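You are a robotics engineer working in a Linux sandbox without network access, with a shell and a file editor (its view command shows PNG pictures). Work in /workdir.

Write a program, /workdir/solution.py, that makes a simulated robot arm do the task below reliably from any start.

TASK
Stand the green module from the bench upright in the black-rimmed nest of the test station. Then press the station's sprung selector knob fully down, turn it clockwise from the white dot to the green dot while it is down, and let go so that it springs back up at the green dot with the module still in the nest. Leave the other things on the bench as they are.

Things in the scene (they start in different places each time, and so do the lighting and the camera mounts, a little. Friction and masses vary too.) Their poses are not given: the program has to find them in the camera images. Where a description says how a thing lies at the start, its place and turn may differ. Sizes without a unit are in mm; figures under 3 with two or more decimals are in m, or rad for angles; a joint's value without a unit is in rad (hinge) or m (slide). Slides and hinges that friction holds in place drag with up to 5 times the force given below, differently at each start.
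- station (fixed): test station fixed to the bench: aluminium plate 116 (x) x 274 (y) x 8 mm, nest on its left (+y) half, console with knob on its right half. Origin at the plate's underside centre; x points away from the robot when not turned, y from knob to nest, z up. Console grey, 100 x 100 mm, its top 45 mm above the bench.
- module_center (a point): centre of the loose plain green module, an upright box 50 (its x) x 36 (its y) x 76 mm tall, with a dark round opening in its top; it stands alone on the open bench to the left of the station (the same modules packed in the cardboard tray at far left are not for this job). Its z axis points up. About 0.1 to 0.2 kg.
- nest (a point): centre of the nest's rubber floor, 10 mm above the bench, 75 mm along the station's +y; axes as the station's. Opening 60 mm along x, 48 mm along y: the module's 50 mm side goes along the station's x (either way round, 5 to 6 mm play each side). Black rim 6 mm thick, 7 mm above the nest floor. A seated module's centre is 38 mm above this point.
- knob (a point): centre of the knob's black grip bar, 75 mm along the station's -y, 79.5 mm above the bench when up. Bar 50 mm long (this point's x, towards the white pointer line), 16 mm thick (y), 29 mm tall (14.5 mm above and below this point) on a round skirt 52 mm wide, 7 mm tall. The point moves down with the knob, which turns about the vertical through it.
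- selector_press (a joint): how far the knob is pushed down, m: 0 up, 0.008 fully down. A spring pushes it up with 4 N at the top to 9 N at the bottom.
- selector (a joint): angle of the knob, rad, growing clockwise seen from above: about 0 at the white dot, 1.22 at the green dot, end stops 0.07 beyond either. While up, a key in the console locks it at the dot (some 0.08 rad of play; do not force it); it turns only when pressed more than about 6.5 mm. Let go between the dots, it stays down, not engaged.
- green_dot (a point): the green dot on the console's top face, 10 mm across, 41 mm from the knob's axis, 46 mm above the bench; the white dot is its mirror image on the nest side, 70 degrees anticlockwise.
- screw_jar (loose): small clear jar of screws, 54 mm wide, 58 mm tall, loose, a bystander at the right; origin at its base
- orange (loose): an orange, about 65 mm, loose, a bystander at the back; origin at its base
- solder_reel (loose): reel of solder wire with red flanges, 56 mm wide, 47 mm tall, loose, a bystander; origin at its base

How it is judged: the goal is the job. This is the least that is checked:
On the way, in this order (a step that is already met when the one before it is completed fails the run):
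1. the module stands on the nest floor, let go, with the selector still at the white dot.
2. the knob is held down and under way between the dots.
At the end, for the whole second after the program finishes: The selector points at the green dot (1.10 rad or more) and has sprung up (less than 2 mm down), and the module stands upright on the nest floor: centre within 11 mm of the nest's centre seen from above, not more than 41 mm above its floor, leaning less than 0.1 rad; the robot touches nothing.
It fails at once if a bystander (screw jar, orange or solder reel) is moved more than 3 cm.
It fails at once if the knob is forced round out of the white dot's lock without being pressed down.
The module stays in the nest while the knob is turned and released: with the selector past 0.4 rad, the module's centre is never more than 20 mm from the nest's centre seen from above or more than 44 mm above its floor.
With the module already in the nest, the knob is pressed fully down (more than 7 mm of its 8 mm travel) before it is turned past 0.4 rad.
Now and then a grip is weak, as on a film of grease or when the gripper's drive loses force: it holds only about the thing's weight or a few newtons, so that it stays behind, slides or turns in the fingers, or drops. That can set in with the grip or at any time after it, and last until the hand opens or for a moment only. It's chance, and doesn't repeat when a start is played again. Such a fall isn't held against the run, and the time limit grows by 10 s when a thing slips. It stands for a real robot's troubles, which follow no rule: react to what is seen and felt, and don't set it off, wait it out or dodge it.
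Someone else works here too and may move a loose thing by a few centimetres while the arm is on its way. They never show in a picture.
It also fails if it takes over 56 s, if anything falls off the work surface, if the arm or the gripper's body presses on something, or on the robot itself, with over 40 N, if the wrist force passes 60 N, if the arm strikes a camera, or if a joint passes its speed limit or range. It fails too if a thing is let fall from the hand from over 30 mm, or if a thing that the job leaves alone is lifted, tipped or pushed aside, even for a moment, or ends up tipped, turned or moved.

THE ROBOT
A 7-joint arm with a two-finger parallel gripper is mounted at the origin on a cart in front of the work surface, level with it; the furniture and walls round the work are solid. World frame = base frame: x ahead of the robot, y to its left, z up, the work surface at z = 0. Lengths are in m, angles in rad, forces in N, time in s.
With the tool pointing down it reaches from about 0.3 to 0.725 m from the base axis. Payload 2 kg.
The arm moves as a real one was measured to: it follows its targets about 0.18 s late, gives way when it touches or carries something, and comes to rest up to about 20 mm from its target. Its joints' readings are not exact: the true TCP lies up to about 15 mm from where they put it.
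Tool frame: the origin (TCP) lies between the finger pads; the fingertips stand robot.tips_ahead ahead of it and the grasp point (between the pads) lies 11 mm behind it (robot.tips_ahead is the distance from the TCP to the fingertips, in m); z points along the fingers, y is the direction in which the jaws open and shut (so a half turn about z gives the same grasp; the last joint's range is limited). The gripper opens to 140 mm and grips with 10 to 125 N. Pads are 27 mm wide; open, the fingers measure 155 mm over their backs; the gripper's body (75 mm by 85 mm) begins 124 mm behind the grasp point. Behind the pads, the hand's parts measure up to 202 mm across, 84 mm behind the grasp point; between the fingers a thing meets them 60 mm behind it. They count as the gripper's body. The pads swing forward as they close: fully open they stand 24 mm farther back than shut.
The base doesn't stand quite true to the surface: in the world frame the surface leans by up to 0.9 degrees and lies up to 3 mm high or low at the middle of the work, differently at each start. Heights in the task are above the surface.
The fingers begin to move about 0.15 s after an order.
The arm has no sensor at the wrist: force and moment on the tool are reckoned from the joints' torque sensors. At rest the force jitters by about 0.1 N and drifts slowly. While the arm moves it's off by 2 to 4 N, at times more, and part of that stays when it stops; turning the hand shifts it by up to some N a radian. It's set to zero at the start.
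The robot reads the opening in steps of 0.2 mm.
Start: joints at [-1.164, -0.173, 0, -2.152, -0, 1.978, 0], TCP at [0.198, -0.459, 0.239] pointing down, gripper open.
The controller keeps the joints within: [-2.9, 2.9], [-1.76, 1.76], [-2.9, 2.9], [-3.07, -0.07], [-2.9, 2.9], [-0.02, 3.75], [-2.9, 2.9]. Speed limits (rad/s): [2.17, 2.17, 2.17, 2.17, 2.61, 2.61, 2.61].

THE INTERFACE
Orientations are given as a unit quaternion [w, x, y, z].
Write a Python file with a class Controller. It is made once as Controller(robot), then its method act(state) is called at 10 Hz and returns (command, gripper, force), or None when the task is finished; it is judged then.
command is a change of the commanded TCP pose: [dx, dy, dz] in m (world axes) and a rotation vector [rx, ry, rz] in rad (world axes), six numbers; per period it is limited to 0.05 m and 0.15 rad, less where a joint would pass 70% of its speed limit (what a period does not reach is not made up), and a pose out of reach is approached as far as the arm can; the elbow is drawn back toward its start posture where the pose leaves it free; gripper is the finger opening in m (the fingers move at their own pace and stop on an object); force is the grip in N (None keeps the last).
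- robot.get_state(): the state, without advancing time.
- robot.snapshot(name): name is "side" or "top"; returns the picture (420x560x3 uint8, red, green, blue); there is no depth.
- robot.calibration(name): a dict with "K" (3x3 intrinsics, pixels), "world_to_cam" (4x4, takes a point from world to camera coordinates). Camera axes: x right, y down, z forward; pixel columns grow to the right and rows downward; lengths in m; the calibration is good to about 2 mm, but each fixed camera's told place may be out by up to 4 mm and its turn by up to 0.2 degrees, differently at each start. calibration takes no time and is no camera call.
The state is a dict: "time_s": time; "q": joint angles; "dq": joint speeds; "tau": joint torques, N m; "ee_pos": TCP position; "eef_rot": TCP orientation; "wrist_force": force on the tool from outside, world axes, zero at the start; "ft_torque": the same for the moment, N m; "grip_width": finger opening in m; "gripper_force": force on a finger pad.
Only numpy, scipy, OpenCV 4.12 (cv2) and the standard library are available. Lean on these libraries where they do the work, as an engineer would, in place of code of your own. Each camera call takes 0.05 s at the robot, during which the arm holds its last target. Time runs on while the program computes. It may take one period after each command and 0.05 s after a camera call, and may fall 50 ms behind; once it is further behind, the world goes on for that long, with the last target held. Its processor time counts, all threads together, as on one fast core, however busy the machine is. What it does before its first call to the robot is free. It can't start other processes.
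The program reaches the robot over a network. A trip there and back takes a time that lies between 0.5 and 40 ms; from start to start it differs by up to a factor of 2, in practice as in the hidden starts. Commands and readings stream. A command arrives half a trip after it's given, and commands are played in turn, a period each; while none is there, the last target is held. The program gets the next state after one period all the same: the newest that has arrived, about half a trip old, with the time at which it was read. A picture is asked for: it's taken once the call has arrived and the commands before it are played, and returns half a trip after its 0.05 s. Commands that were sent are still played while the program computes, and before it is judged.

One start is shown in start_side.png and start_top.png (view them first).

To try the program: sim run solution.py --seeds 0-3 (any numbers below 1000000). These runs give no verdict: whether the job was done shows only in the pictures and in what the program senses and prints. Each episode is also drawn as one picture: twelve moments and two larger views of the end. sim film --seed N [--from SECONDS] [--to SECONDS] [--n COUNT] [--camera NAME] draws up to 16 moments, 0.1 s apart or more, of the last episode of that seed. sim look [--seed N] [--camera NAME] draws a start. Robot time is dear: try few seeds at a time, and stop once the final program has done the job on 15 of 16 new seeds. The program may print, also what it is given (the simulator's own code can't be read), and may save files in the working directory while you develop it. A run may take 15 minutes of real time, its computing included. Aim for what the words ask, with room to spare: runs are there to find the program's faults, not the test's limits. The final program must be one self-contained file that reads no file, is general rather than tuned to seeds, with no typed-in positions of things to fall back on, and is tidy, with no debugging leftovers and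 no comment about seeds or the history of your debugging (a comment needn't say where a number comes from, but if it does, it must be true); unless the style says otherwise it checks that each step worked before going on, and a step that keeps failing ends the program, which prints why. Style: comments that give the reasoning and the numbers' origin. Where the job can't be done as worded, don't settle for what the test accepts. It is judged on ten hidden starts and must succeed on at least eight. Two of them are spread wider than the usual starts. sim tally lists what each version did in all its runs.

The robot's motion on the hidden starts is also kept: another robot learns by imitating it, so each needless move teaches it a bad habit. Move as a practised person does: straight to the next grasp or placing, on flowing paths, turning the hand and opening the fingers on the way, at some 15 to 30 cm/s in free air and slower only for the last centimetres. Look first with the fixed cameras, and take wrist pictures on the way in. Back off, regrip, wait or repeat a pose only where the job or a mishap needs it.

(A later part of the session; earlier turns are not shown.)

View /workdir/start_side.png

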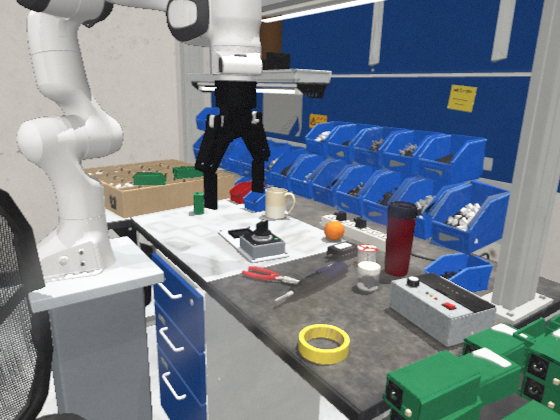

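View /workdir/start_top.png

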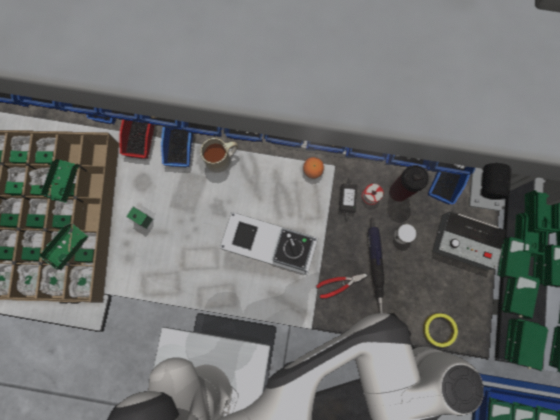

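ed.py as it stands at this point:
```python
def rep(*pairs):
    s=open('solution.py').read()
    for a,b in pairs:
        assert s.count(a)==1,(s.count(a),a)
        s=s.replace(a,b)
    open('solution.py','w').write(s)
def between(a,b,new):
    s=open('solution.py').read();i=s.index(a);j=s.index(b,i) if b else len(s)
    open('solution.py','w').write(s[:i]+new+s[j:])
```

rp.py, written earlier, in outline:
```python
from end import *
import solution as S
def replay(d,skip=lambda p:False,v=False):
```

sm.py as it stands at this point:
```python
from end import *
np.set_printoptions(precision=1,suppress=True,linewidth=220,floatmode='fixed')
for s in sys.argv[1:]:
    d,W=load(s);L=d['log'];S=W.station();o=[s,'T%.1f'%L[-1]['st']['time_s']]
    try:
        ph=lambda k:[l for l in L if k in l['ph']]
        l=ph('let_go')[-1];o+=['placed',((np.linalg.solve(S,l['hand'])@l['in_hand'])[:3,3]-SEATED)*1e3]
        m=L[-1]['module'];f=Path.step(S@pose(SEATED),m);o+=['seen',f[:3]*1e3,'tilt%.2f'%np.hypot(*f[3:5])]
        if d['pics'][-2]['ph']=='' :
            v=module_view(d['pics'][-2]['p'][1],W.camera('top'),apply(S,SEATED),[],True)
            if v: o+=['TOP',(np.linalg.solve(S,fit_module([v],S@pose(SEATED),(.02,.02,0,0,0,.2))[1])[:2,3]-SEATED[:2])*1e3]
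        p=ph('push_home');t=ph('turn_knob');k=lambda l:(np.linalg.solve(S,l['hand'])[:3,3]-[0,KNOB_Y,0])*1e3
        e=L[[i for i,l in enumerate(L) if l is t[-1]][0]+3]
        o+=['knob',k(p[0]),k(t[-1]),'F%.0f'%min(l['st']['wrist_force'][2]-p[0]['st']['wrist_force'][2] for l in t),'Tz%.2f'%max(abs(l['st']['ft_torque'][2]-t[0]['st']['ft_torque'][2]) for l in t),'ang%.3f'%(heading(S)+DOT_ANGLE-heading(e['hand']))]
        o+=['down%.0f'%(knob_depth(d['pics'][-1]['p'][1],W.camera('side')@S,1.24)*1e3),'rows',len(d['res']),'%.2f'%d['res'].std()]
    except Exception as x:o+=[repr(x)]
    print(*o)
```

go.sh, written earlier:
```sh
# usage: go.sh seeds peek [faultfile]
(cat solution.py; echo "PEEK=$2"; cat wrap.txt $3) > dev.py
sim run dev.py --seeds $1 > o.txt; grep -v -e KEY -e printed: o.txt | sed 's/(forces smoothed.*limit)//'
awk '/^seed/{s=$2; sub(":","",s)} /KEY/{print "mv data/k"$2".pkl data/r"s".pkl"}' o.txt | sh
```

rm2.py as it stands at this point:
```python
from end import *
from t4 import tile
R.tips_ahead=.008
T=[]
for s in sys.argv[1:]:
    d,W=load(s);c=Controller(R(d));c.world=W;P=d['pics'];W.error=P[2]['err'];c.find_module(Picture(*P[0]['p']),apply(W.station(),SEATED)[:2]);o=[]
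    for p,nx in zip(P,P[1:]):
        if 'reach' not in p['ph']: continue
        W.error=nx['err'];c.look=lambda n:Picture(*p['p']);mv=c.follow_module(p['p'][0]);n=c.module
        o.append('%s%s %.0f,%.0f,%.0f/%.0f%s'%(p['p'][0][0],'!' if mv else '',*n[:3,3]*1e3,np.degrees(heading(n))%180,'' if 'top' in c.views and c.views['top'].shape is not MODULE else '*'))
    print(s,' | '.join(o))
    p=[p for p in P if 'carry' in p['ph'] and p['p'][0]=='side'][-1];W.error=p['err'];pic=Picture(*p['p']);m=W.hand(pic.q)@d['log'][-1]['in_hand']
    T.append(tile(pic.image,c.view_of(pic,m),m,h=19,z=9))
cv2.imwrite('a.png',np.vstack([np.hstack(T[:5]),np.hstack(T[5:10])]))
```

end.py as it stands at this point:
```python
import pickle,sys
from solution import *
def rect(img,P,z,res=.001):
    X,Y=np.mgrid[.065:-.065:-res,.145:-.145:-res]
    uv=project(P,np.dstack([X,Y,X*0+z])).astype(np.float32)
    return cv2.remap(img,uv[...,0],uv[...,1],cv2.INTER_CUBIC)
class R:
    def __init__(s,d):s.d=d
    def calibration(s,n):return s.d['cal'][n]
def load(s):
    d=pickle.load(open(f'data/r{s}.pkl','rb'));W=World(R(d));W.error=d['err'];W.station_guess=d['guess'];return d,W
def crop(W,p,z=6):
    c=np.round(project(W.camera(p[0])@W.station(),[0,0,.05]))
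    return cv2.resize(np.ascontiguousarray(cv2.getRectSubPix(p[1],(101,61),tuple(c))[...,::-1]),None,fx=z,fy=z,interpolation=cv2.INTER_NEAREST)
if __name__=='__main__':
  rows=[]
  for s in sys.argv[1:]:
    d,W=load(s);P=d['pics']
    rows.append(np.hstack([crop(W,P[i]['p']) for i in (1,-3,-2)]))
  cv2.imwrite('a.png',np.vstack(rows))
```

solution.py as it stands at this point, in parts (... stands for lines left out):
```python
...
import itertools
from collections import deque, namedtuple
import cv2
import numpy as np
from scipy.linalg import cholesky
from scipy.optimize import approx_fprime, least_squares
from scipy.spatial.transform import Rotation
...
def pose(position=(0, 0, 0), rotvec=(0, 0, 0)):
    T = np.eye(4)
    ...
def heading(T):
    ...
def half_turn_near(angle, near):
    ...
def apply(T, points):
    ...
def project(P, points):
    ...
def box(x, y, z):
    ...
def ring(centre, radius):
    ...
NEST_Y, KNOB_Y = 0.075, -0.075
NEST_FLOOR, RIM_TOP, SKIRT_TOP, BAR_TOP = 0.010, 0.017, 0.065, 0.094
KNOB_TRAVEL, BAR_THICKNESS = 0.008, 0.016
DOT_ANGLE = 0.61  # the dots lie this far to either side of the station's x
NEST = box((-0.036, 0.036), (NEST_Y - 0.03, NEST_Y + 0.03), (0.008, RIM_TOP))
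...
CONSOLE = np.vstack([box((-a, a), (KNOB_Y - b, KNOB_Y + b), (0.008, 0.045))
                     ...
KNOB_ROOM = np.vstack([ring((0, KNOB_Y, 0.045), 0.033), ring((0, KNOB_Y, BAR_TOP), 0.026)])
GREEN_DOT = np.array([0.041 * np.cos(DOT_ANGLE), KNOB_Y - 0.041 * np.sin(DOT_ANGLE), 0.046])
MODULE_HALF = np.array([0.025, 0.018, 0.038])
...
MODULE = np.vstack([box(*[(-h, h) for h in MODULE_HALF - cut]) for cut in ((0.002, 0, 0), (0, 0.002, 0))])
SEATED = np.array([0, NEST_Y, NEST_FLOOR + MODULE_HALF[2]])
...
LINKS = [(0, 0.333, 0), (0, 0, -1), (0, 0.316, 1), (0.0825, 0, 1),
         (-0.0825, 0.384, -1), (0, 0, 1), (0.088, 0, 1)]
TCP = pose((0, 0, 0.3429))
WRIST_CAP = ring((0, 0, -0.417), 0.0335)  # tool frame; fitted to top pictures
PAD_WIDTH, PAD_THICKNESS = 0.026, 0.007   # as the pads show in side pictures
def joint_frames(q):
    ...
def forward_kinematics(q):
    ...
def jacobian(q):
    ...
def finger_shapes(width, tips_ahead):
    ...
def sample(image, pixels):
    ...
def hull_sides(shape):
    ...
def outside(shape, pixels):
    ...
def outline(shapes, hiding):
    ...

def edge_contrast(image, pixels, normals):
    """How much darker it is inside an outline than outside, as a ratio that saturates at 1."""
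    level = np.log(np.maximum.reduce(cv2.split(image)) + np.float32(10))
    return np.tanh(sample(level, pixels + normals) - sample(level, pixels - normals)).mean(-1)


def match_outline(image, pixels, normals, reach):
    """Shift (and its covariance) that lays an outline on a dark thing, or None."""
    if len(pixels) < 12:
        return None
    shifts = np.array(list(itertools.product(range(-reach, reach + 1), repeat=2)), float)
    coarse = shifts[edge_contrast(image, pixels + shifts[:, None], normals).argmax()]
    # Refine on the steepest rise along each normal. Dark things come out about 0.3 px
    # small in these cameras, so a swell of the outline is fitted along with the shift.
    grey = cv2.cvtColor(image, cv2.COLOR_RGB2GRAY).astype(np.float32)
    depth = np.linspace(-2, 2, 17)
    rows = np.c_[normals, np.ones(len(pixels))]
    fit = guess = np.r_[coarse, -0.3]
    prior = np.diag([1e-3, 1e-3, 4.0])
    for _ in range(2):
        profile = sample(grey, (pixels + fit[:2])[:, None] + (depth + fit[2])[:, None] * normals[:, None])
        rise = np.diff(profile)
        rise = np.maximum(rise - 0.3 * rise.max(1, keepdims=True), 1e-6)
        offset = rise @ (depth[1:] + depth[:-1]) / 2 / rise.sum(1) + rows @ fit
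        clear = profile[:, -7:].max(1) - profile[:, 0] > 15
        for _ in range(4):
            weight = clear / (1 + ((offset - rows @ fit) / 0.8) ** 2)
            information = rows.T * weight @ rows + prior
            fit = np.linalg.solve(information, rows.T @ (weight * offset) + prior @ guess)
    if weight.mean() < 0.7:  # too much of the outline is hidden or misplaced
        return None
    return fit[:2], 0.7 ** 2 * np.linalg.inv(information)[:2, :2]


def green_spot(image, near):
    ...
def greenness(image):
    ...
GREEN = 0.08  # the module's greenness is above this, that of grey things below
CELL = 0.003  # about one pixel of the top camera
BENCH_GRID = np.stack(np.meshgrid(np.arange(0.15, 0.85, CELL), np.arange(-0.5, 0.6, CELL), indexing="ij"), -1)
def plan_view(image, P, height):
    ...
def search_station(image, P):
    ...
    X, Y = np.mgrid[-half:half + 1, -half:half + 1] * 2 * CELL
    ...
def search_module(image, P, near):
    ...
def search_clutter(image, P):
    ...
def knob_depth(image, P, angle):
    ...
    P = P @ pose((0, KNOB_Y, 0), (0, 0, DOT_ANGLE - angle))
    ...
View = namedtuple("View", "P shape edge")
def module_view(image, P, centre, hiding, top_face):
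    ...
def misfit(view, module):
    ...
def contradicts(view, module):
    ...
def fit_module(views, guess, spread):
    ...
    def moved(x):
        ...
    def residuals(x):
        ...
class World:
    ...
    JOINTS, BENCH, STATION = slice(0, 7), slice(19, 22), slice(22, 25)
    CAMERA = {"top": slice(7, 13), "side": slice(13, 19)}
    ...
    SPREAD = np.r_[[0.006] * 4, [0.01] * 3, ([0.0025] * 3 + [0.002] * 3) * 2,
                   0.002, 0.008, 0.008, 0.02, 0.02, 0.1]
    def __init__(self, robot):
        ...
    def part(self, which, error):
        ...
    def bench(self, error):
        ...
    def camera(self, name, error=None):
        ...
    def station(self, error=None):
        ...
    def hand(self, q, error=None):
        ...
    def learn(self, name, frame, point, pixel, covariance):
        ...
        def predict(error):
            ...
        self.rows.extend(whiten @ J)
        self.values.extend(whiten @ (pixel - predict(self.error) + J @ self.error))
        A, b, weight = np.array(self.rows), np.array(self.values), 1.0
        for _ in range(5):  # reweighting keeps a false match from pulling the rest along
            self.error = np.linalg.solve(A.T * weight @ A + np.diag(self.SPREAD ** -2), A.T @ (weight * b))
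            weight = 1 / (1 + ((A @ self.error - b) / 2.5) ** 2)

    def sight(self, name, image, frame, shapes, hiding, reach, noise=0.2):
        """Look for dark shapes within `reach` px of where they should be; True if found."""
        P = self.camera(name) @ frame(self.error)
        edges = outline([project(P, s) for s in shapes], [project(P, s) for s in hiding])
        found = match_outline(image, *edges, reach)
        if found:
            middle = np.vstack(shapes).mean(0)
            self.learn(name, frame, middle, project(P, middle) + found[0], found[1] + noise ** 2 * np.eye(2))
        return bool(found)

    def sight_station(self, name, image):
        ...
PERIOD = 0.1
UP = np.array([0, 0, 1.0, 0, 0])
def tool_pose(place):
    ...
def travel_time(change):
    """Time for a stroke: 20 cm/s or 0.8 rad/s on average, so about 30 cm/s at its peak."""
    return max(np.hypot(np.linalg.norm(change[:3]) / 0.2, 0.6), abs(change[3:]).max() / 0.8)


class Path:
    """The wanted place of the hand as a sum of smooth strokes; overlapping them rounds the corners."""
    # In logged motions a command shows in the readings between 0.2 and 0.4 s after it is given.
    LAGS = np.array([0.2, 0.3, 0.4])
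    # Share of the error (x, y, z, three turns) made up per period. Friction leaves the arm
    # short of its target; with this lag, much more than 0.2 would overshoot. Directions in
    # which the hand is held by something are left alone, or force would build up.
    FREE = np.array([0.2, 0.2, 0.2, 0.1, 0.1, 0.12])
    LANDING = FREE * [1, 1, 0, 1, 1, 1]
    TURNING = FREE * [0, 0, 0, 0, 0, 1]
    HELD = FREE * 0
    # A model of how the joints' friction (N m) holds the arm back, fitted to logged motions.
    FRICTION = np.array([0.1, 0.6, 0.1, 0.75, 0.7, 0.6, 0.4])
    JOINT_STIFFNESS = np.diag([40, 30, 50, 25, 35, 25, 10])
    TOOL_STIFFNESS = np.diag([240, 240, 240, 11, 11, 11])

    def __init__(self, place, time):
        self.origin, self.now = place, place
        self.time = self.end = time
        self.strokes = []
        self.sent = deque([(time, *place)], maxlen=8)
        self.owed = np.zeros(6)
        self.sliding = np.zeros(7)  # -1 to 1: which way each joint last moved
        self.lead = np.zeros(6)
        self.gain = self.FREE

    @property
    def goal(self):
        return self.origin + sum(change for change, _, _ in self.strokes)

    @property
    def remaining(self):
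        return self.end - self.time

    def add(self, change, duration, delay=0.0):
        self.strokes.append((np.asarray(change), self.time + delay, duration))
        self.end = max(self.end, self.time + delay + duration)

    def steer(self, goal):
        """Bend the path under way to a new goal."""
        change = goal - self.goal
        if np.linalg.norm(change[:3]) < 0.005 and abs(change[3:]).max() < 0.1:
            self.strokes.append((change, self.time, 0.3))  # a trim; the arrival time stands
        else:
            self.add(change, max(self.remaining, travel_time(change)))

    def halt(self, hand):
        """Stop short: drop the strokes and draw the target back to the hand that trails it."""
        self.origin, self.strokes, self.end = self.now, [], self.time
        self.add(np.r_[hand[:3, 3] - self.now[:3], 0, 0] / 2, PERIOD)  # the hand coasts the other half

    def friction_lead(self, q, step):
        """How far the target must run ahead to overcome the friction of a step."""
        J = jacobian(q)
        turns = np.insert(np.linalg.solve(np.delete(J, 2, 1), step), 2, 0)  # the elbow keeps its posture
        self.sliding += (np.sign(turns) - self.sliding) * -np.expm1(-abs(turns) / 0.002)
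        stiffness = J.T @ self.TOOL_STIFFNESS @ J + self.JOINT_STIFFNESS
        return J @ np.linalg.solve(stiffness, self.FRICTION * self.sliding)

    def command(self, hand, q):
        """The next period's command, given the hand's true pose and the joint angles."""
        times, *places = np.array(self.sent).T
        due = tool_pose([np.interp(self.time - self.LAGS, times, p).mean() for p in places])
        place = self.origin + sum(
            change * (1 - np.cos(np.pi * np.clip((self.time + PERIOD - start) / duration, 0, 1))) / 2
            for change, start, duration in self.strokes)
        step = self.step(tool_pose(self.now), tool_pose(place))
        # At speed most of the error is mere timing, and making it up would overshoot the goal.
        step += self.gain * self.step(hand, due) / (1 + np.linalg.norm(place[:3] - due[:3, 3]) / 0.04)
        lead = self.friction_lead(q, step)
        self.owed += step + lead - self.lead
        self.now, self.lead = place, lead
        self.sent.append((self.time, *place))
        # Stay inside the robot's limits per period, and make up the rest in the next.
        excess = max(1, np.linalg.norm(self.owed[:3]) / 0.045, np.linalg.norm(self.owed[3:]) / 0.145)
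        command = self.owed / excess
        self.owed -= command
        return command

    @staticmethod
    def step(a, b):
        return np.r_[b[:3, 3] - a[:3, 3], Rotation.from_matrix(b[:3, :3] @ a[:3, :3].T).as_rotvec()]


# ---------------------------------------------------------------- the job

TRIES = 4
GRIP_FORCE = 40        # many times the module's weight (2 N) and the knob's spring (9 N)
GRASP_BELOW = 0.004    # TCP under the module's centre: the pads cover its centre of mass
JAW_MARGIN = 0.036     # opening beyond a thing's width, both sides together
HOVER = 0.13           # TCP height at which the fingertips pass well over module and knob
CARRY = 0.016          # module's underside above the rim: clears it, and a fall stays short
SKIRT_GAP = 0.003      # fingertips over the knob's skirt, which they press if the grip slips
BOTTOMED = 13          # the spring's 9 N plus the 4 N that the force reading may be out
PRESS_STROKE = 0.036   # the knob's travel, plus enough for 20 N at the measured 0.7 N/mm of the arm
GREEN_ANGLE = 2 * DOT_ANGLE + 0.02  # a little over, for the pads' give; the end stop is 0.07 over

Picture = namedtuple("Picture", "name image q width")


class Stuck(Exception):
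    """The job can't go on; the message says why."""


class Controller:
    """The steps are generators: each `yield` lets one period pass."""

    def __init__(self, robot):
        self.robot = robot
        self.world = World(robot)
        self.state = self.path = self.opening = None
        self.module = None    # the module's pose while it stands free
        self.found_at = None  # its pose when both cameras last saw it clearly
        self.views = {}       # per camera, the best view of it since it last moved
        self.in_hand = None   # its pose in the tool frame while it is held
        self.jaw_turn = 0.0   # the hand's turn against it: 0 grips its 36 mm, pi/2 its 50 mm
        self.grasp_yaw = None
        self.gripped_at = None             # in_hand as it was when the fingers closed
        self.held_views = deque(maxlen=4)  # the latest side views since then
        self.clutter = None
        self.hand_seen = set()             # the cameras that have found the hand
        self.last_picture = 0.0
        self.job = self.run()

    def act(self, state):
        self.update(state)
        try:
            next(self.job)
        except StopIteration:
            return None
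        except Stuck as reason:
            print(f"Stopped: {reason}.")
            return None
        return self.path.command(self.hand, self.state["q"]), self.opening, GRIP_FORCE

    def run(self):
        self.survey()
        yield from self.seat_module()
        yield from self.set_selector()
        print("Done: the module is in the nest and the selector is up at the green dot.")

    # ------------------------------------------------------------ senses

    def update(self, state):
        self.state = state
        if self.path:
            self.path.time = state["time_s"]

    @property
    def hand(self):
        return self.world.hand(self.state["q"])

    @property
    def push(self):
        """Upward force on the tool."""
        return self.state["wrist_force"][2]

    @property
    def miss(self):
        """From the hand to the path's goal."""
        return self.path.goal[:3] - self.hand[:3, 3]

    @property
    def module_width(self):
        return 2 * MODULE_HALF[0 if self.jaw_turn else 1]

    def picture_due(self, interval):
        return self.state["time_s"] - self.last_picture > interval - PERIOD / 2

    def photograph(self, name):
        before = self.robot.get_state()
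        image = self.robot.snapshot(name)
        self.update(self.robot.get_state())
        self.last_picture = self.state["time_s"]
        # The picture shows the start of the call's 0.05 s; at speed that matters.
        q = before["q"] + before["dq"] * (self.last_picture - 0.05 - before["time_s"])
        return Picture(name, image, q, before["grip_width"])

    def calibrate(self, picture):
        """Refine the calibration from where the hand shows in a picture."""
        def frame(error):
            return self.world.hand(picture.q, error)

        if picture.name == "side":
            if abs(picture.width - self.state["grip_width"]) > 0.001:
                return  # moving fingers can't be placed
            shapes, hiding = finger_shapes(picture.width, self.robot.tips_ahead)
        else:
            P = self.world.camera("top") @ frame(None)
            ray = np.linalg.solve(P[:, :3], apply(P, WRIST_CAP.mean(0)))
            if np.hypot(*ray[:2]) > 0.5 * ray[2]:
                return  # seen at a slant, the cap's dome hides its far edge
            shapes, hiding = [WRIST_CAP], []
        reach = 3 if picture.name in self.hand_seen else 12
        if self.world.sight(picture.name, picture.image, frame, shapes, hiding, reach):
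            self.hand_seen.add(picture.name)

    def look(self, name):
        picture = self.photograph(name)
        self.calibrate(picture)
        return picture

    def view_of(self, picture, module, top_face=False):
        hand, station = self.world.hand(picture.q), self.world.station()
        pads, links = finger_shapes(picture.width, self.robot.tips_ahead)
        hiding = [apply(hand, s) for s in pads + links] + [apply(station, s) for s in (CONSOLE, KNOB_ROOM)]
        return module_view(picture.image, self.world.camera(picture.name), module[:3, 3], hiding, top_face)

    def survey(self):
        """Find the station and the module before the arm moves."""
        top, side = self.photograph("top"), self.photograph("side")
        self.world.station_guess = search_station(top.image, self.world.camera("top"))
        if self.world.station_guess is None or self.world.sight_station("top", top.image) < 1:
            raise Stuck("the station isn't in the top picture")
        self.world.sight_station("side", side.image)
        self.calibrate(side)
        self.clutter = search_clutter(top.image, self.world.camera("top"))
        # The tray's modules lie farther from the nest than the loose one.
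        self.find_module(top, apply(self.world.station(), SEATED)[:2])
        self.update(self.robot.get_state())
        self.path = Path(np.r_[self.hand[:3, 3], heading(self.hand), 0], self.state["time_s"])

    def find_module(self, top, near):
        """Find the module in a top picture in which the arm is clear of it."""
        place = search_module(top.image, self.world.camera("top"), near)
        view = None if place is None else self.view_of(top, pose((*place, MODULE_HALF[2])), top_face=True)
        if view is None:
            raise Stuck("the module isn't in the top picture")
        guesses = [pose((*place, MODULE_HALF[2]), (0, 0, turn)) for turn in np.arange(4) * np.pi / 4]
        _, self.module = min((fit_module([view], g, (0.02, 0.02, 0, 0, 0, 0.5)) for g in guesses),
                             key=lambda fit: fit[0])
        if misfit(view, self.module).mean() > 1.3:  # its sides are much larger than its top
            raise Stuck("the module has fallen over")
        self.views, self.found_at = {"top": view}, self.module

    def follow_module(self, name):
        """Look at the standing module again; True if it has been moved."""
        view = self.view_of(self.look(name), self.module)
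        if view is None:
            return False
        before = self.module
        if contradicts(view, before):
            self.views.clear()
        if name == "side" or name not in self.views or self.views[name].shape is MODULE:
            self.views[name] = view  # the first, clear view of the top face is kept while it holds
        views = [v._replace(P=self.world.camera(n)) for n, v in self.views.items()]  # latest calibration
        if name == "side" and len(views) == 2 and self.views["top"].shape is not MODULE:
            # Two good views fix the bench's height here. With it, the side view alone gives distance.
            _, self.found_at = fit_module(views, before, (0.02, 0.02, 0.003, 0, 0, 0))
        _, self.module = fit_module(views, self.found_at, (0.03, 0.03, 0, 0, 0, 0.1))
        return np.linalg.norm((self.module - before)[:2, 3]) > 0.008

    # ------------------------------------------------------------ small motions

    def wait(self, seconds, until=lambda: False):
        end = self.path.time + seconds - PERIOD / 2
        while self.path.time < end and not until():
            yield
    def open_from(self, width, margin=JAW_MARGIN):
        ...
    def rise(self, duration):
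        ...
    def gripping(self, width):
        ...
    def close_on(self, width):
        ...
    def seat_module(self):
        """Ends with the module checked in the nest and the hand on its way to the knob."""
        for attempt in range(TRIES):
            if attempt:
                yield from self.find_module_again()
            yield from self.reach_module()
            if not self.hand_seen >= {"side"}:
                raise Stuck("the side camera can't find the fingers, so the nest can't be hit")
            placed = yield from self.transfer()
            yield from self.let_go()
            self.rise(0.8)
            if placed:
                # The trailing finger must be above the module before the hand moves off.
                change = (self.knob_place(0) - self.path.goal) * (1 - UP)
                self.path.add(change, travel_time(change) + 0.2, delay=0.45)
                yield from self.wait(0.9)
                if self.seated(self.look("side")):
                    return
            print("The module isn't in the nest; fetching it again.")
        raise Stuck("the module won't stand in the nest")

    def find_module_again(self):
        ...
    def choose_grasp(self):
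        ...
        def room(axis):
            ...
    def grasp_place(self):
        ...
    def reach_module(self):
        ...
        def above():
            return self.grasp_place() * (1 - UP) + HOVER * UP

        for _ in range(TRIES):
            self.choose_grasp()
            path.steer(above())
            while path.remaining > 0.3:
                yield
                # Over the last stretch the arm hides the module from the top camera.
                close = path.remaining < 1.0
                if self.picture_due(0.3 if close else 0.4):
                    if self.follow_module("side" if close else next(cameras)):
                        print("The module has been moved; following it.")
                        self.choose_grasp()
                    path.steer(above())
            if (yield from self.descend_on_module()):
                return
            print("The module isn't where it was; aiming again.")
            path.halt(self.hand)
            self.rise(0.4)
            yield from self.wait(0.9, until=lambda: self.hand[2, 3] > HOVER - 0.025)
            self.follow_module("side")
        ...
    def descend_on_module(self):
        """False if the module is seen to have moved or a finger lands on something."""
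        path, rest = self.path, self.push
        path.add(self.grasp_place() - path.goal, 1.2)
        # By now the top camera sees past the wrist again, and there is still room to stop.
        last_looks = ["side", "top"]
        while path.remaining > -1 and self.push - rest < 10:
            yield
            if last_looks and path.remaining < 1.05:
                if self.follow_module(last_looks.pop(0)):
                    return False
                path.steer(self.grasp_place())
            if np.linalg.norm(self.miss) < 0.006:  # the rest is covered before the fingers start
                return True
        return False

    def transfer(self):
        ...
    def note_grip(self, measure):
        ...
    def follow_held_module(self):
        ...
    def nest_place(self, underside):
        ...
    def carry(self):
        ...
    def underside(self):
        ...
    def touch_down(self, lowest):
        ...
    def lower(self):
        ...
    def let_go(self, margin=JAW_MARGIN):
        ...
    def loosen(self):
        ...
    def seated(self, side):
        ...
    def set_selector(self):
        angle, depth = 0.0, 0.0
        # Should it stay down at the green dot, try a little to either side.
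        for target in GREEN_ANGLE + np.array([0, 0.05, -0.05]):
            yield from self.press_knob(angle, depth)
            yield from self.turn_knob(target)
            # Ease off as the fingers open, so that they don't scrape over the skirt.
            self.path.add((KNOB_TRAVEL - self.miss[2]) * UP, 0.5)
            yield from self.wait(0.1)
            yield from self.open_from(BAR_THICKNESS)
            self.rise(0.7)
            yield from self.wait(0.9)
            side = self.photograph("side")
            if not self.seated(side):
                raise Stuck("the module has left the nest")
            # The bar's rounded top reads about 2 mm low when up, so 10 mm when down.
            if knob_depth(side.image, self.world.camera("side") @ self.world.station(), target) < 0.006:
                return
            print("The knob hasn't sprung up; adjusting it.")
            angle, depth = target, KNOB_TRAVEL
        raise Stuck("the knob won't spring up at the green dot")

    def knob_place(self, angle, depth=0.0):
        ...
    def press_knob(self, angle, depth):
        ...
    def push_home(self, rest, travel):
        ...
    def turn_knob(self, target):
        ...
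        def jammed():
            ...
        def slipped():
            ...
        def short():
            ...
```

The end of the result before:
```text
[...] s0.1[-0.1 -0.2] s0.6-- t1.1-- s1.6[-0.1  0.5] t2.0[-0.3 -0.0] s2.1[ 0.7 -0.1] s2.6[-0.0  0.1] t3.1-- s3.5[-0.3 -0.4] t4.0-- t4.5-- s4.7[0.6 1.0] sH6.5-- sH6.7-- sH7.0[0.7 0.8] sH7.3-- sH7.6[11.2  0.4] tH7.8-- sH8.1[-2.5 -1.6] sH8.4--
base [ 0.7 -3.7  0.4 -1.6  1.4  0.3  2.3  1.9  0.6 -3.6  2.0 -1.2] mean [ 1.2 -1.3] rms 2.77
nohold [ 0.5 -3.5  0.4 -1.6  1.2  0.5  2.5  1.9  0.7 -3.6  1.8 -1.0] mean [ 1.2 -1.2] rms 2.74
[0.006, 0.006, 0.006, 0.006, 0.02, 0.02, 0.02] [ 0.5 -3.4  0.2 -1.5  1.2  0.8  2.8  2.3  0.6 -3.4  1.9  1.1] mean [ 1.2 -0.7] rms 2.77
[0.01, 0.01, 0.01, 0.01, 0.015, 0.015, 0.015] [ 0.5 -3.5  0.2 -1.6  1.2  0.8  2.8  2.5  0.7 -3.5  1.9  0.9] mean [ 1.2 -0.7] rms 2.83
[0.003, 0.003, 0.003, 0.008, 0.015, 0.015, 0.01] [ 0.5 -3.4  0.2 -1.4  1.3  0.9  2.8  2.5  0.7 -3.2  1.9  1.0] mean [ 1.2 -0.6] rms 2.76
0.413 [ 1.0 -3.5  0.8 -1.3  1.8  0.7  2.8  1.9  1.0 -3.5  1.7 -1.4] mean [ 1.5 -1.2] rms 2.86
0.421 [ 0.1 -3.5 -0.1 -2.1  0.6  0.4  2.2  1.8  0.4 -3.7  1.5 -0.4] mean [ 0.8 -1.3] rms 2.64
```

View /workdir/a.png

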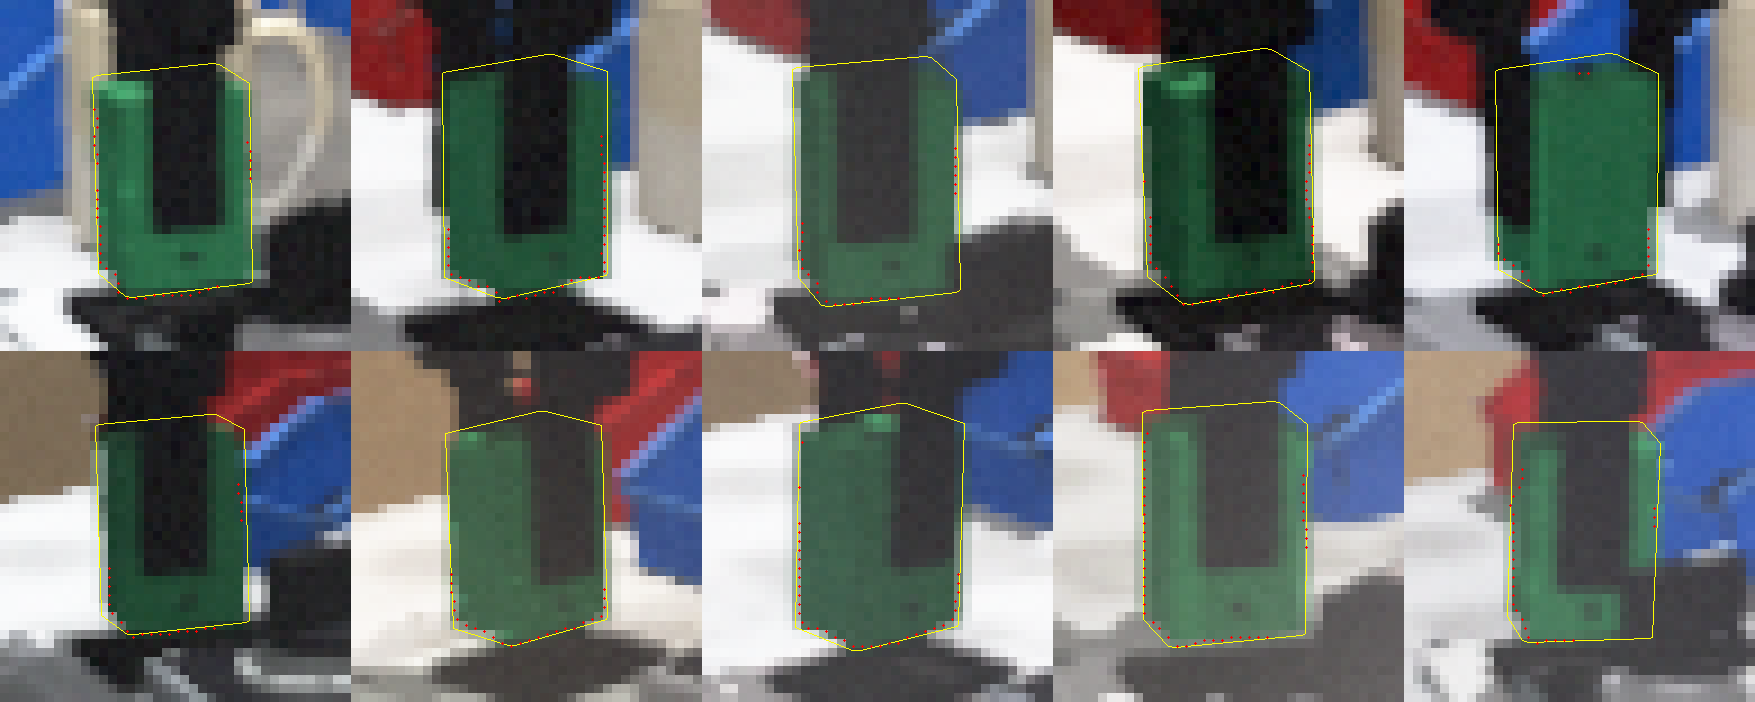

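```bash
cd /workdir; python3 - <<'E'
from ed import *
between('        self.views, self.found_at = {"top"','    # ------------------------------------------------------------ small motions','''        self.top_view, self.found_at = view, self.module

    def follow_module(self):
        """Look at the standing module from the side; True if it has been moved.

        The top camera can't do this, as the approaching arm hides and shades the module.
        """
        before = self.module
        side = self.view_of(self.look("side"), before)
        if side is None or len(side.edge) < 35:  # half of it is behind a finger
            return False
        # With the bench's height known, this view gives the place to about 1 mm across and 4 mm in depth.
        _, seen = fit_module([side], self.found_at, (0.03, 0.03, 0, 0, 0, 0.05))
        shift = (seen - before)[:2, 3]
        sight = side.P[2, :2] / np.hypot(*side.P[2, :2])
        moved = np.hypot(shift @ sight / 0.011, shift @ [sight[1], -sight[0]] / 0.006) > 1
        if moved:
            self.top_view = None
        if self.top_view is None:
            self.module = seen
        else:
            top = self.top_view._replace(P=self.world.camera("top"))  # with the latest calibration
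            _, self.module = fit_module([top, side], before, (0.02, 0.02, 0.003, 0, 0, 0.02))
            self.found_at = self.module
        return moved

''')
rep(('''        self.views = {}       # per camera, the best view of it since it last moved
''','''        self.top_view = None  # the view of it from above, for as long as it hasn't moved
'''),
('def view_of(self, picture, module, top_face=False):','def view_of(self, picture, module):'),
('module[:3, 3], hiding, top_face)','module[:3, 3], hiding,\n                           top_face=picture.name == "top")'),
('''                # Over the last stretch the arm hides the module from the top camera.
                close = path.remaining < 1.0
                if self.picture_due(0.3 if close else 0.4):
                    if self.follow_module("side" if close else next(cameras)):''','''                if self.picture_due(0.3):
                    # The last stretch is kept for watching the module.
                    if next(cameras) == "top" and path.remaining > 0.7:
                        self.look_at_cap()
                    elif self.follow_module():'''),
('self.follow_module("side")','self.follow_module()'),
('''        # By now the top camera sees past the wrist again, and there is still room to stop.
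        last_looks = ["side", "top"]
''',''),
('''            if last_looks and path.remaining < 1.05:
                if self.follow_module(last_looks.pop(0)):''','''            if self.picture_due(0.3) and self.hand[2, 3] > HOVER - 0.025:  # still room to stop
                if self.follow_module():'''),
('def match_outline(image, pixels, normals, reach):','def match_outline(image, pixels, normals, reach, share):'),
('weight.mean() < 0.7:','weight.mean() < share:'),('reach, noise=0.2):','reach, noise=0.2, share=0.7):'),('*edges, reach)','*edges, reach, share)'),
)
between('        if picture.name == "side":\n            if abs','    def look(self','''        reach = 3 if picture.name in self.hand_seen else 12
        if picture.name == "side":
            still = abs(picture.width - self.state["grip_width"]) < 0.001
            pads, links = finger_shapes(picture.width, self.robot.tips_ahead)
            found = still and self.world.sight("side", picture.image, frame, pads, links, reach)
        else:
            slant = self.cap_slant(picture.q)
            # Seen at a slant, the cap's dome hides its far edge.
            hidden = [ring(WRIST_CAP.mean(0) + 0.035 * np.r_[slant / np.hypot(*slant), 0], KK * np.hypot(*slant))]
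            found = np.hypot(*slant) < SL and self.world.sight("top", picture.image, frame, [WRIST_CAP], hidden, reach, noise=NZ, share=SH)
        if found:
            self.hand_seen.add(picture.name)

    def cap_slant(self, q):
        """Slope of the top camera's line of sight to the wrist cap, in the tool's x and y."""
        P = self.world.camera("top") @ self.world.hand(q)
        ray = np.linalg.solve(P[:, :3], apply(P, WRIST_CAP.mean(0)))
        return ray[:2] / ray[2]

''')
E
sed -i "s/c.look=lambda n:Picture(\*p\['p'\]);mv=c.follow_module(p\['p'\]\[0\])/c.look=lambda n:Picture(*p['p']);mv=c.follow_module()/; s/if 'reach' not in p\['ph'\]:/if 'reach' not in p['ph'] or p['p'][0]=='top':/; s/'top' in c.views and c.views\['top'\].shape is not MODULE/c.top_view/" rm2.py; python3 rm2.py 2 3 4 5 6 7 8 9 10 11
cat > rp2.py <<'E'
from rp import *
D=[load(s)[0] for s in range(12)]
sk=lambda p:p['p'][0]=='side' and p['p'][3]<.05
def ev(name,**k):
    E=np.array([replay(d,skip=sk,**k)[0] for d in D]);print(name,E[:,1],'mean',E.mean(0),'rms %.2f'%np.sqrt((E**2).sum(1).mean()))
for S.KK,S.SL,S.NZ,S.SH in [(.001,.5,.2,.7),(.001,.5,.4,.7),(.001,.5,.2,.45),(.001,.5,.4,.45),(.05,.5,.4,.5),(.05,.7,.4,.5),(.05,.7,.4,.7),(.05,.7,.8,.5),(.05,0,.4,.5)]:
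    ev((S.KK,S.SL,S.NZ,S.SH))
E
python3 rp2.py
```

```text
(0.001, 0.5, 0.2, 0.7) [ 1.0 -0.4 -2.1 -0.7  2.0  0.9 -3.6 -1.6  0.5  1.8 -3.6 -0.6] mean [ 1.1 -0.5] rms 2.28
(0.001, 0.5, 0.4, 0.7) [ 0.7 -0.5 -2.1 -0.2  1.5  0.5 -3.4 -1.7  0.1  0.9 -3.1 -0.5] mean [ 1.0 -0.7] rms 2.04
(0.001, 0.5, 0.2, 0.45) [ 0.0 -0.4  1.5 -1.6  0.4  0.6 -1.9 -1.7 -0.1  0.3 -0.8  1.8] mean [ 1.1 -0.1] rms 1.67
(0.001, 0.5, 0.4, 0.45) [ 0.0 -0.5  0.7 -1.1  1.0  0.6 -1.9 -1.8 -0.3  0.3 -1.1  1.4] mean [ 1.0 -0.2] rms 1.56
(0.05, 0.5, 0.4, 0.5) [ 0.1 -0.5  0.6 -1.1  1.0  0.6 -2.2 -1.5  0.0  0.5 -1.0  1.4] mean [ 1.1 -0.2] rms 1.64
(0.05, 0.7, 0.4, 0.5) [ 0.1 -0.5  1.2 -0.4  1.5  0.6 -1.4 -1.6  0.2  0.7  0.5  2.8] mean [1.3 0.3] rms 1.89
(0.05, 0.7, 0.4, 0.7) [ 0.1 -0.5  0.6 -0.4  1.0  0.6 -2.8 -1.6  0.2  0.7  0.6  1.7] mean [1.2 0.0] rms 1.81
(0.05, 0.7, 0.8, 0.5) [-0.2 -0.7  0.4 -0.4  1.6  0.5 -1.8 -1.8  0.0  0.6 -0.3  2.1] mean [1.2 0.0] rms 1.76
(0.05, 0, 0.4, 0.5) [-1.0 -1.0 -0.3  1.9  1.5  1.2 -2.5 -1.5  1.9 -1.0 -1.8  6.9] mean [1.4 0.4] rms 3.08
Traceback (most recent call last):
  File "/workdir/rm2.py", line 6, in <module>
    d,W=load(s);c=Controller(R(d));c.world=W;P=d['pics'];W.error=P[2]['err'];c.find_module(Picture(*P[0]['p']),apply(W.station(),SEATED)[:2]);o=[]
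                                                                             ~~~~~~~~~~~~~^^^^^^^^^^^^^^^^^^^^^^^^^^^^^^^^^^^^^^^^^^^^^^^^^^^
  File "/workdir/solution.py", line 645, in find_module
    view = None if place is None else self.view_of(top, pose((*place, MODULE_HALF[2])), top_face=True)
                                      ~~~~~~~~~~~~^^^^^^^^^^^^^^^^^^^^^^^^^^^^^^^^^^^^^^^^^^^^^^^^^^^^
TypeError: Controller.view_of() got an unexpected keyword argument 'top_face'
```

```bash
cd /workdir; python3 - <<'E'
from ed import *
rep((', top_face=True)',')'))
between('        reach = 3 if picture.name','        if found:\n            self.hand_seen','''        first = picture.name not in self.hand_seen
        reach = 12 if first else 3
        if picture.name == "side":
            still = abs(picture.width - self.state["grip_width"]) < 0.001
            pads, links = finger_shapes(picture.width, self.robot.tips_ahead)
            found = still and self.world.sight("side", picture.image, frame, pads, links, reach)
        else:
            # The shelf may hide half the cap, which will do once its place is roughly known.
            found = self.cap_in_view(picture.q) and self.world.sight(
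                "top", picture.image, frame, [WRIST_CAP], [], reach, noise=0.4, share=0.7 if first else 0.45)
''')
between('    def cap_slant','    def look(self','''    def cap_in_view(self, q):
        """False at a slant of over 27 degrees, where the cap's dome hides its far edge."""
        P = self.world.camera("top") @ self.world.hand(q)
        ray = np.linalg.solve(P[:, :3], apply(P, WRIST_CAP.mean(0)))
        return np.hypot(*ray[:2]) < 0.5 * ray[2]

''')
rep(('''path.remaining > 0.7:
                        self.look_at_cap()''','''path.remaining > 0.7 and self.cap_in_view(self.state["q"]):
                        self.look("top")'''),
('if not self.hand_seen >= {"side"}:','if "side" not in self.hand_seen:'),
("            # The bar's rounded top reads about 2 mm low when up, so 10 mm when down.\n","            # When up, the bar reads 0 to 3 mm low.\n"),('target) < 0.006','target) < 0.0055'))
E
python3 rm2.py 2 3 4 5 6 7 8 9 10 11;  sh go.sh 12-19 12; python3 sm.py 12 13 14 15 16 17 18 19
```

```text
2 s! 527,238,38/14* | s 527,236,38/14* | s 528,237,38/14* | s! 544,225,38/14* | s 543,223,38/14*
3 s 484,317,40/85 | s 485,316,40/84 | s 485,318,40/84 | s! 473,338,40/84* | s 472,336,40/84* | s 472,335,40/84*
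4 s 530,311,38/45 | s! 530,321,38/48* | s 533,319,38/47* | s 530,316,38/48* | s 530,314,38/47* | s 528,312,38/48*
5 s! 510,190,38/140* | s 510,189,38/141* | s 511,186,38/141* | s 508,181,38/142* | s 508,182,38/141*
6 s 451,316,39/155 | s 451,316,39/155 | s 451,318,39/155 | s 452,316,40/156 | s 452,316,40/156 | s 452,316,39/156 | s 452,316,39/156 | s 452,316,40/156 | s 452,316,40/156 | s 452,316,39/156
7 s 450,270,40/22 | s 450,270,40/22 | s 453,269,40/22 | s 452,269,40/22 | s 452,269,40/22 | s 452,269,40/22 | s 452,269,40/22 | s 452,270,40/22 | s 452,270,40/22 | s 452,270,40/22 | s 452,270,40/22 | s 452,270,40/22
8 s 434,281,38/155 | s 435,281,38/155 | s 435,285,38/155 | s 434,284,38/155 | s! 443,296,38/155* | s 443,297,38/155* | s 443,296,38/155* | s 443,297,38/155* | s 443,296,38/155*
9 s 541,214,38/109 | s 542,214,38/109 | s 543,212,37/109 | s 540,211,36/109 | s! 520,201,36/110* | s 520,201,36/110* | s 520,201,36/110* | s 520,201,36/110*
10 s 533,263,40/4 | s 533,262,39/4 | s 535,264,40/4 | s 534,261,40/4 | s 535,263,38/4 | s 535,263,38/4 | s 535,263,38/4 | s 535,263,38/4 | s 535,263,37/4 | s 535,263,38/4 | s! 529,270,38/4* | s 528,269,38/4* | s 528,270,38/4* | s 529,271,38/4* | s 528,270,38/3* | s 528,269,38/4*
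11 s 470,262,39/88 | s 471,261,38/88 | s 475,266,39/88 | s 475,266,38/88 | s 475,266,38/88 | s 476,266,38/88
seed 12: ran (18.05 s, 0.2 s of it while the program computed)
  peaks : {'wrist_N': 20.89, 'joint_speed': 0.49}
    Done: the module is in the nest and the selector is up at the green dot.
seed 13: ran (18.34 s, 0.21 s of it while the program computed)
  peaks : {'wrist_N': 20.78, 'joint_speed': 0.49}; upsets: ['module was moved 32 mm at 3.1 s']
    The module has been moved; following it.
    Done: the module is in the nest and the selector is up at the green dot.
seed 14: ran (18.87 s, 0.19 s of it while the program computed)
  peaks : {'wrist_N': 17.42, 'joint_speed': 0.48}
    Done: the module is in the nest and the selector is up at the green dot.
seed 15: ran (18.14 s, 0.21 s of it while the program computed)
  peaks : {'wrist_N': 19.17, 'joint_speed': 0.57}
    Done: the module is in the nest and the selector is up at the green dot.
seed 16: ran (18.32 s, 0.2 s of it while the program computed)
  peaks : {'wrist_N': 18.88, 'joint_speed': 0.5}; upsets: ['module was moved 20 mm at 2.5 s']
    The module has been moved; following it.
    Done: the module is in the nest and the selector is up at the green dot.
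seed 17: ran (19.35 s, 0.21 s of it while the program computed)
  peaks : {'wrist_N': 17.64, 'joint_speed': 0.48}
    Done: the module is in the nest and the selector is up at the green dot.
seed 18: ran (21.34 s, 0.2 s of it while the program computed)
  peaks : {'wrist_N': 21.35, 'joint_speed': 0.5}; upsets: ['module was moved 35 mm at 3.5 s']
    The module has been moved; following it.
    The module has been moved; following it.
    Done: the module is in the nest and the selector is up at the green dot.
seed 19: ran (18.61 s, 0.21 s of it while the program computed)
  peaks : {'wrist_N': 20.98, 'joint_speed': 0.5}
    The module has been moved; following it.
    Done: the module is in the nest and the selector is up at the green dot.
seed 12 drawn, picture: /workdir/pics/film_34_12.png
seed 13 drawn, picture: /workdir/pics/film_34_13.png
seed 14 drawn, picture: /workdir/pics/film_34_14.png
seed 15 drawn, picture: /workdir/pics/film_34_15.png
seed 16 drawn, picture: /workdir/pics/film_34_16.png
seed 17 drawn, picture: /workdir/pics/film_34_17.png
seed 18 drawn, picture: /workdir/pics/film_34_18.png
seed 19 drawn, picture: /workdir/pics/film_34_19.png
8 run
12 T15.4 placed [-0.4  0.9  0.7] seen [-0.4  0.1 -1.6] tilt0.01 TOP [-1.6  0.1] knob [ 2.1  1.5 74.6] [ 3.7 -1.4 66.1] F17 Tz0.51 ang1.239 down2 rows 42 0.47
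13 T15.7 placed [0.9 0.7 1.0] seen [ 0.9 -0.5 -0.9] tilt0.01 TOP [ 1.1 -1.3] knob [ 1.4  0.6 75.2] [ 2.1 -0.4 66.7] F18 Tz0.40 ang1.241 down1 rows 42 0.44
14 T16.2 placed [-0.1  0.5 -0.7] seen [-0.4  0.4 -1.0] tilt0.04 TOP [-3.4 -0.8] knob [ 2.5  1.6 75.1] [ 4.0 -1.2 66.6] F14 Tz0.20 ang1.240 down-1 rows 40 0.40
15 T15.5 placed [-2.5  0.6  1.5] seen [-1.1  0.6 -0.2] tilt0.01 TOP [-2.1  1.2] knob [ 3.2  0.9 74.2] [ 4.3 -3.4 65.8] F10 Tz0.38 ang1.245 down2 rows 40 1.64
16 T15.7 placed [ 1.8 -0.8  0.5] seen [ 1.8 -1.1 -0.1] tilt0.02 TOP [-0.5 -1.4] knob [ 2.6  1.8 74.8] [ 3.7 -0.7 66.3] F14 Tz0.33 ang1.242 down0 rows 40 0.53
17 T16.7 placed [-1.4 -1.0  1.2] seen [-0.2  0.0 -0.0] tilt0.02 TOP [-1.0 -1.3] knob [ 2.1  1.6 75.0] [ 3.2 -2.0 66.6] F10 Tz0.67 ang1.240 down0 rows 44 0.59
18 T18.7 placed [1.6 0.5 1.0] seen [ 0.7 -0.6 -1.3] tilt0.01 TOP [-0.5 -1.3] knob [ 2.0 -0.8 75.0] [ 2.5 -2.9 66.8] F14 Tz0.64 ang1.242 down1 rows 44 0.55
19 T16.0 placed [-0.8  2.9  0.9] seen [-0.6  0.4 -0.4] tilt0.01 TOP [-0.3  1.1] knob [-0.4  0.2 74.4] [ 0.8  0.6 66.1] F13 Tz0.13 ang1.239 down1 rows 44 1.32
```

```bash
cd /workdir; python3 - <<'E'
from ed import *
rep(('self.top_view, self.found_at = view, self.module','self.top_view, self.stereo_pose = view, None'),
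('        self.found_at = None  # its','        self.stereo_pose = None  # its'),
('self.found_at = self.module','self.stereo_pose = self.module'),
('''        # With the bench's height known, this view gives the place to about 1 mm across and 4 mm in depth.
        _, seen = fit_module([side], self.found_at, (0.03, 0.03, 0, 0, 0, 0.05))
''','''        # This view gives the place well across the line of sight. Along it, it does so only
        # once both cameras together have fixed the height of the bench under the module.
        guess, depth_doubt = (before, 0.025) if self.stereo_pose is None else (self.stereo_pose, 0.011)
        _, seen = fit_module([side], guess, (0.03, 0.03, 0, 0, 0, 0.05))
'''),('shift @ sight / 0.011','shift @ sight / depth_doubt'))
import pickle
key=lambda s:int(abs(pickle.load(open(f'data/r{s}.pkl','rb'))['cal']['top']['world_to_cam'][0,3])*1e8)
F={key(s):f for s,f in zip(range(12,20),['stay','mid','late','drop','rim','short','pry','plate'])}
open('fault.txt','w').write('''
F=%r
_D=Controller
class Controller(_D):
    def __init__(s,r):
        super().__init__(r);s.f=F[int(abs(s.world.calibrations['top']['world_to_cam'][0,3])*1e8)];s.on=0;print('FAULT',s.f)
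    def fault(s,c):
        ph=s.where();d=np.hypot(*s.miss[:2])
        if s.on==0:
            if 'carry' in ph and (s.f=='stay' or s.f in('mid','drop') and s.path.remaining<1.1 or s.f=='late' and d<.03 or s.f=='plate' and d<.1) or s.f=='pry' and 'turn_knob' in ph and s.path.remaining<1:
                s.on=1;s.t0=s.path.time;print('fault at',s.t0)
        if s.on==1:
            if c[1]>0 or s.f=='drop' and s.path.time>s.t0+.4: s.on=2
            else: return c[0],{'pry':.022,'drop':.07}.get(s.f,.037),c[2]
        return c
    def nest_place(s,u): return super().nest_place(u)+(s.f=='rim')*np.array([.004,.0085,0,0,0])
    def turn_knob(s,t):
        if s.f=='short' and not s.on: s.on=2;t-=.2
        yield from super().turn_knob(t)
'''%F)
E
mkdir -p keep; cp data/r1[2-9].pkl keep/; sh go.sh 12-19 0 fault.txt; python3 sm.py 12 13 14 15 16 17 18 19
```

```text
seed 12: ran (19.37 s, 0.19 s of it while the program computed)
  peaks : {'wrist_N': 21.0, 'joint_speed': 0.49}
    FAULT stay
    fault at 5.2583
    The module has slipped; gripping it afresh.
    Done: the module is in the nest and the selector is up at the green dot.
seed 13: ran (25.2 s, 0.2 s of it while the program computed)
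  peaks : {'wrist_N': 20.83, 'joint_speed': 0.49}; upsets: ['module was moved 32 mm at 3.0 s']
    FAULT mid
    The module has been moved; following it.
    fault at 6.8417
    The module has slipped; gripping it afresh.
    The module isn't in the nest; fetching it again.
    Done: the module is in the nest and the selector is up at the green dot.
seed 14: ran (21.64 s, 0.2 s of it while the program computed)
  peaks : {'wrist_N': 17.29, 'joint_speed': 0.49}
    FAULT late
    fault at 7.6667
    The module has slipped; gripping it afresh.
    Done: the module is in the nest and the selector is up at the green dot.
seed 15: ran (22.35 s, 0.2 s of it while the program computed)
  peaks : {'wrist_N': 19.33, 'joint_speed': 0.59}
    FAULT drop
    fault at 6.2
    The module has slipped; gripping it afresh.
    The module is on the rim; lifting it over.
    The module is on the rim; lifting it over.
    Done: the module is in the nest and the selector is up at the green dot.
seed 16: ran (23.34 s, 0.2 s of it while the program computed)
  peaks : {'wrist_N': 19.18, 'joint_speed': 0.49}; upsets: ['module was moved 20 mm at 2.5 s']
    FAULT rim
    The module has been moved; following it.
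    The module has slipped; gripping it afresh.
    The module is on the rim; lifting it over.
    The module is on the rim; lifting it over.
    Done: the module is in the nest and the selector is up at the green dot.
seed 17: ran (21.97 s, 0.26 s of it while the program computed)
  peaks : {'wrist_N': 18.59, 'joint_speed': 0.48}
    FAULT short
    The knob hasn't sprung up; adjusting it.
    Done: the module is in the nest and the selector is up at the green dot.
seed 18: ran (21.28 s, 0.19 s of it while the program computed)
  peaks : {'wrist_N': 28.3, 'joint_speed': 0.5}; upsets: ['module was moved 35 mm at 3.5 s']
    FAULT pry
    The module has been moved; following it.
    fault at 16.3
    The knob isn't following the hand; gripping it afresh.
    Done: the module is in the nest and the selector is up at the green dot.
seed 19: ran (21.27 s, 0.2 s of it while the program computed)
  peaks : {'wrist_N': 20.99, 'joint_speed': 0.5}
    FAULT plate
    fault at 7.2917
    The module has slipped; gripping it afresh.
    Done: the module is in the nest and the selector is up at the green dot.
seed 12 drawn, picture: /workdir/pics/film_42_12.png
seed 13 drawn, picture: /workdir/pics/film_42_13.png
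seed 14 drawn, picture: /workdir/pics/film_42_14.png
seed 15 drawn, picture: /workdir/pics/film_42_15.png
seed 16 drawn, picture: /workdir/pics/film_42_16.png
seed 17 drawn, picture: /workdir/pics/film_42_17.png
seed 18 drawn, picture: /workdir/pics/film_42_18.png
seed 19 drawn, picture: /workdir/pics/film_42_19.png
8 run
12 T18.1 placed [-0.2  1.0  0.6] seen [-0.3  0.1 -1.5] tilt0.00 knob [ 1.9  1.4 74.6] [ 3.5 -1.3 66.1] F15 Tz0.45 ang1.239 down2 rows 42 0.48
13 T23.9 placed [ 1.9 -0.5 -0.2] seen [ 1.3 -0.8 -1.1] tilt0.01 knob [ 1.8  0.6 75.2] [ 2.2 -0.6 66.8] F15 Tz0.91 ang1.241 down1 rows 48 0.45
14 T20.3 placed [-0.7 -0.3 -1.0] seen [ 0.0  0.1 -0.8] tilt0.04 knob [ 2.8  1.7 75.4] [ 4.2 -1.5 66.8] F15 Tz0.19 ang1.241 down-1 rows 42 0.37
15 T21.0 placed [-4.4 -6.7  1.9] seen [-2.1  0.9 -2.0] tilt0.01 knob [ 2.9  1.0 74.0] [ 4.1 -3.4 65.5] F11 Tz0.37 ang1.245 down2 rows 40 1.64
16 T22.0 placed [-1.6  4.6 -0.9] seen [-2.0  1.7  0.9] tilt0.01 knob [ 2.5  1.7 74.9] [ 3.5 -0.6 66.4] F12 Tz0.28 ang1.241 down0 rows 40 0.49
17 T20.6 placed [-1.4 -1.1  1.2] seen [-0.0  0.0  0.2] tilt0.02 knob [ 2.1  1.5 75.0] [-0.6 -1.1 66.7] F11 Tz0.67 ang1.288 down-0 rows 46 0.61
18 T20.0 placed [1.5 0.4 1.2] seen [ 0.8 -0.7 -1.3] tilt0.01 knob [ 2.0 -0.9 75.0] [ 5.5 -5.1 66.4] F7 Tz0.62 ang1.240 down1 rows 44 0.56
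19 T20.0 placed [-0.8  0.9  1.0] seen [-1.5  0.9 -0.2] tilt0.02 knob [-0.4  0.1 74.4] [ 0.7  0.4 66.0] F14 Tz0.19 ang1.239 down1 rows 46 1.23
```

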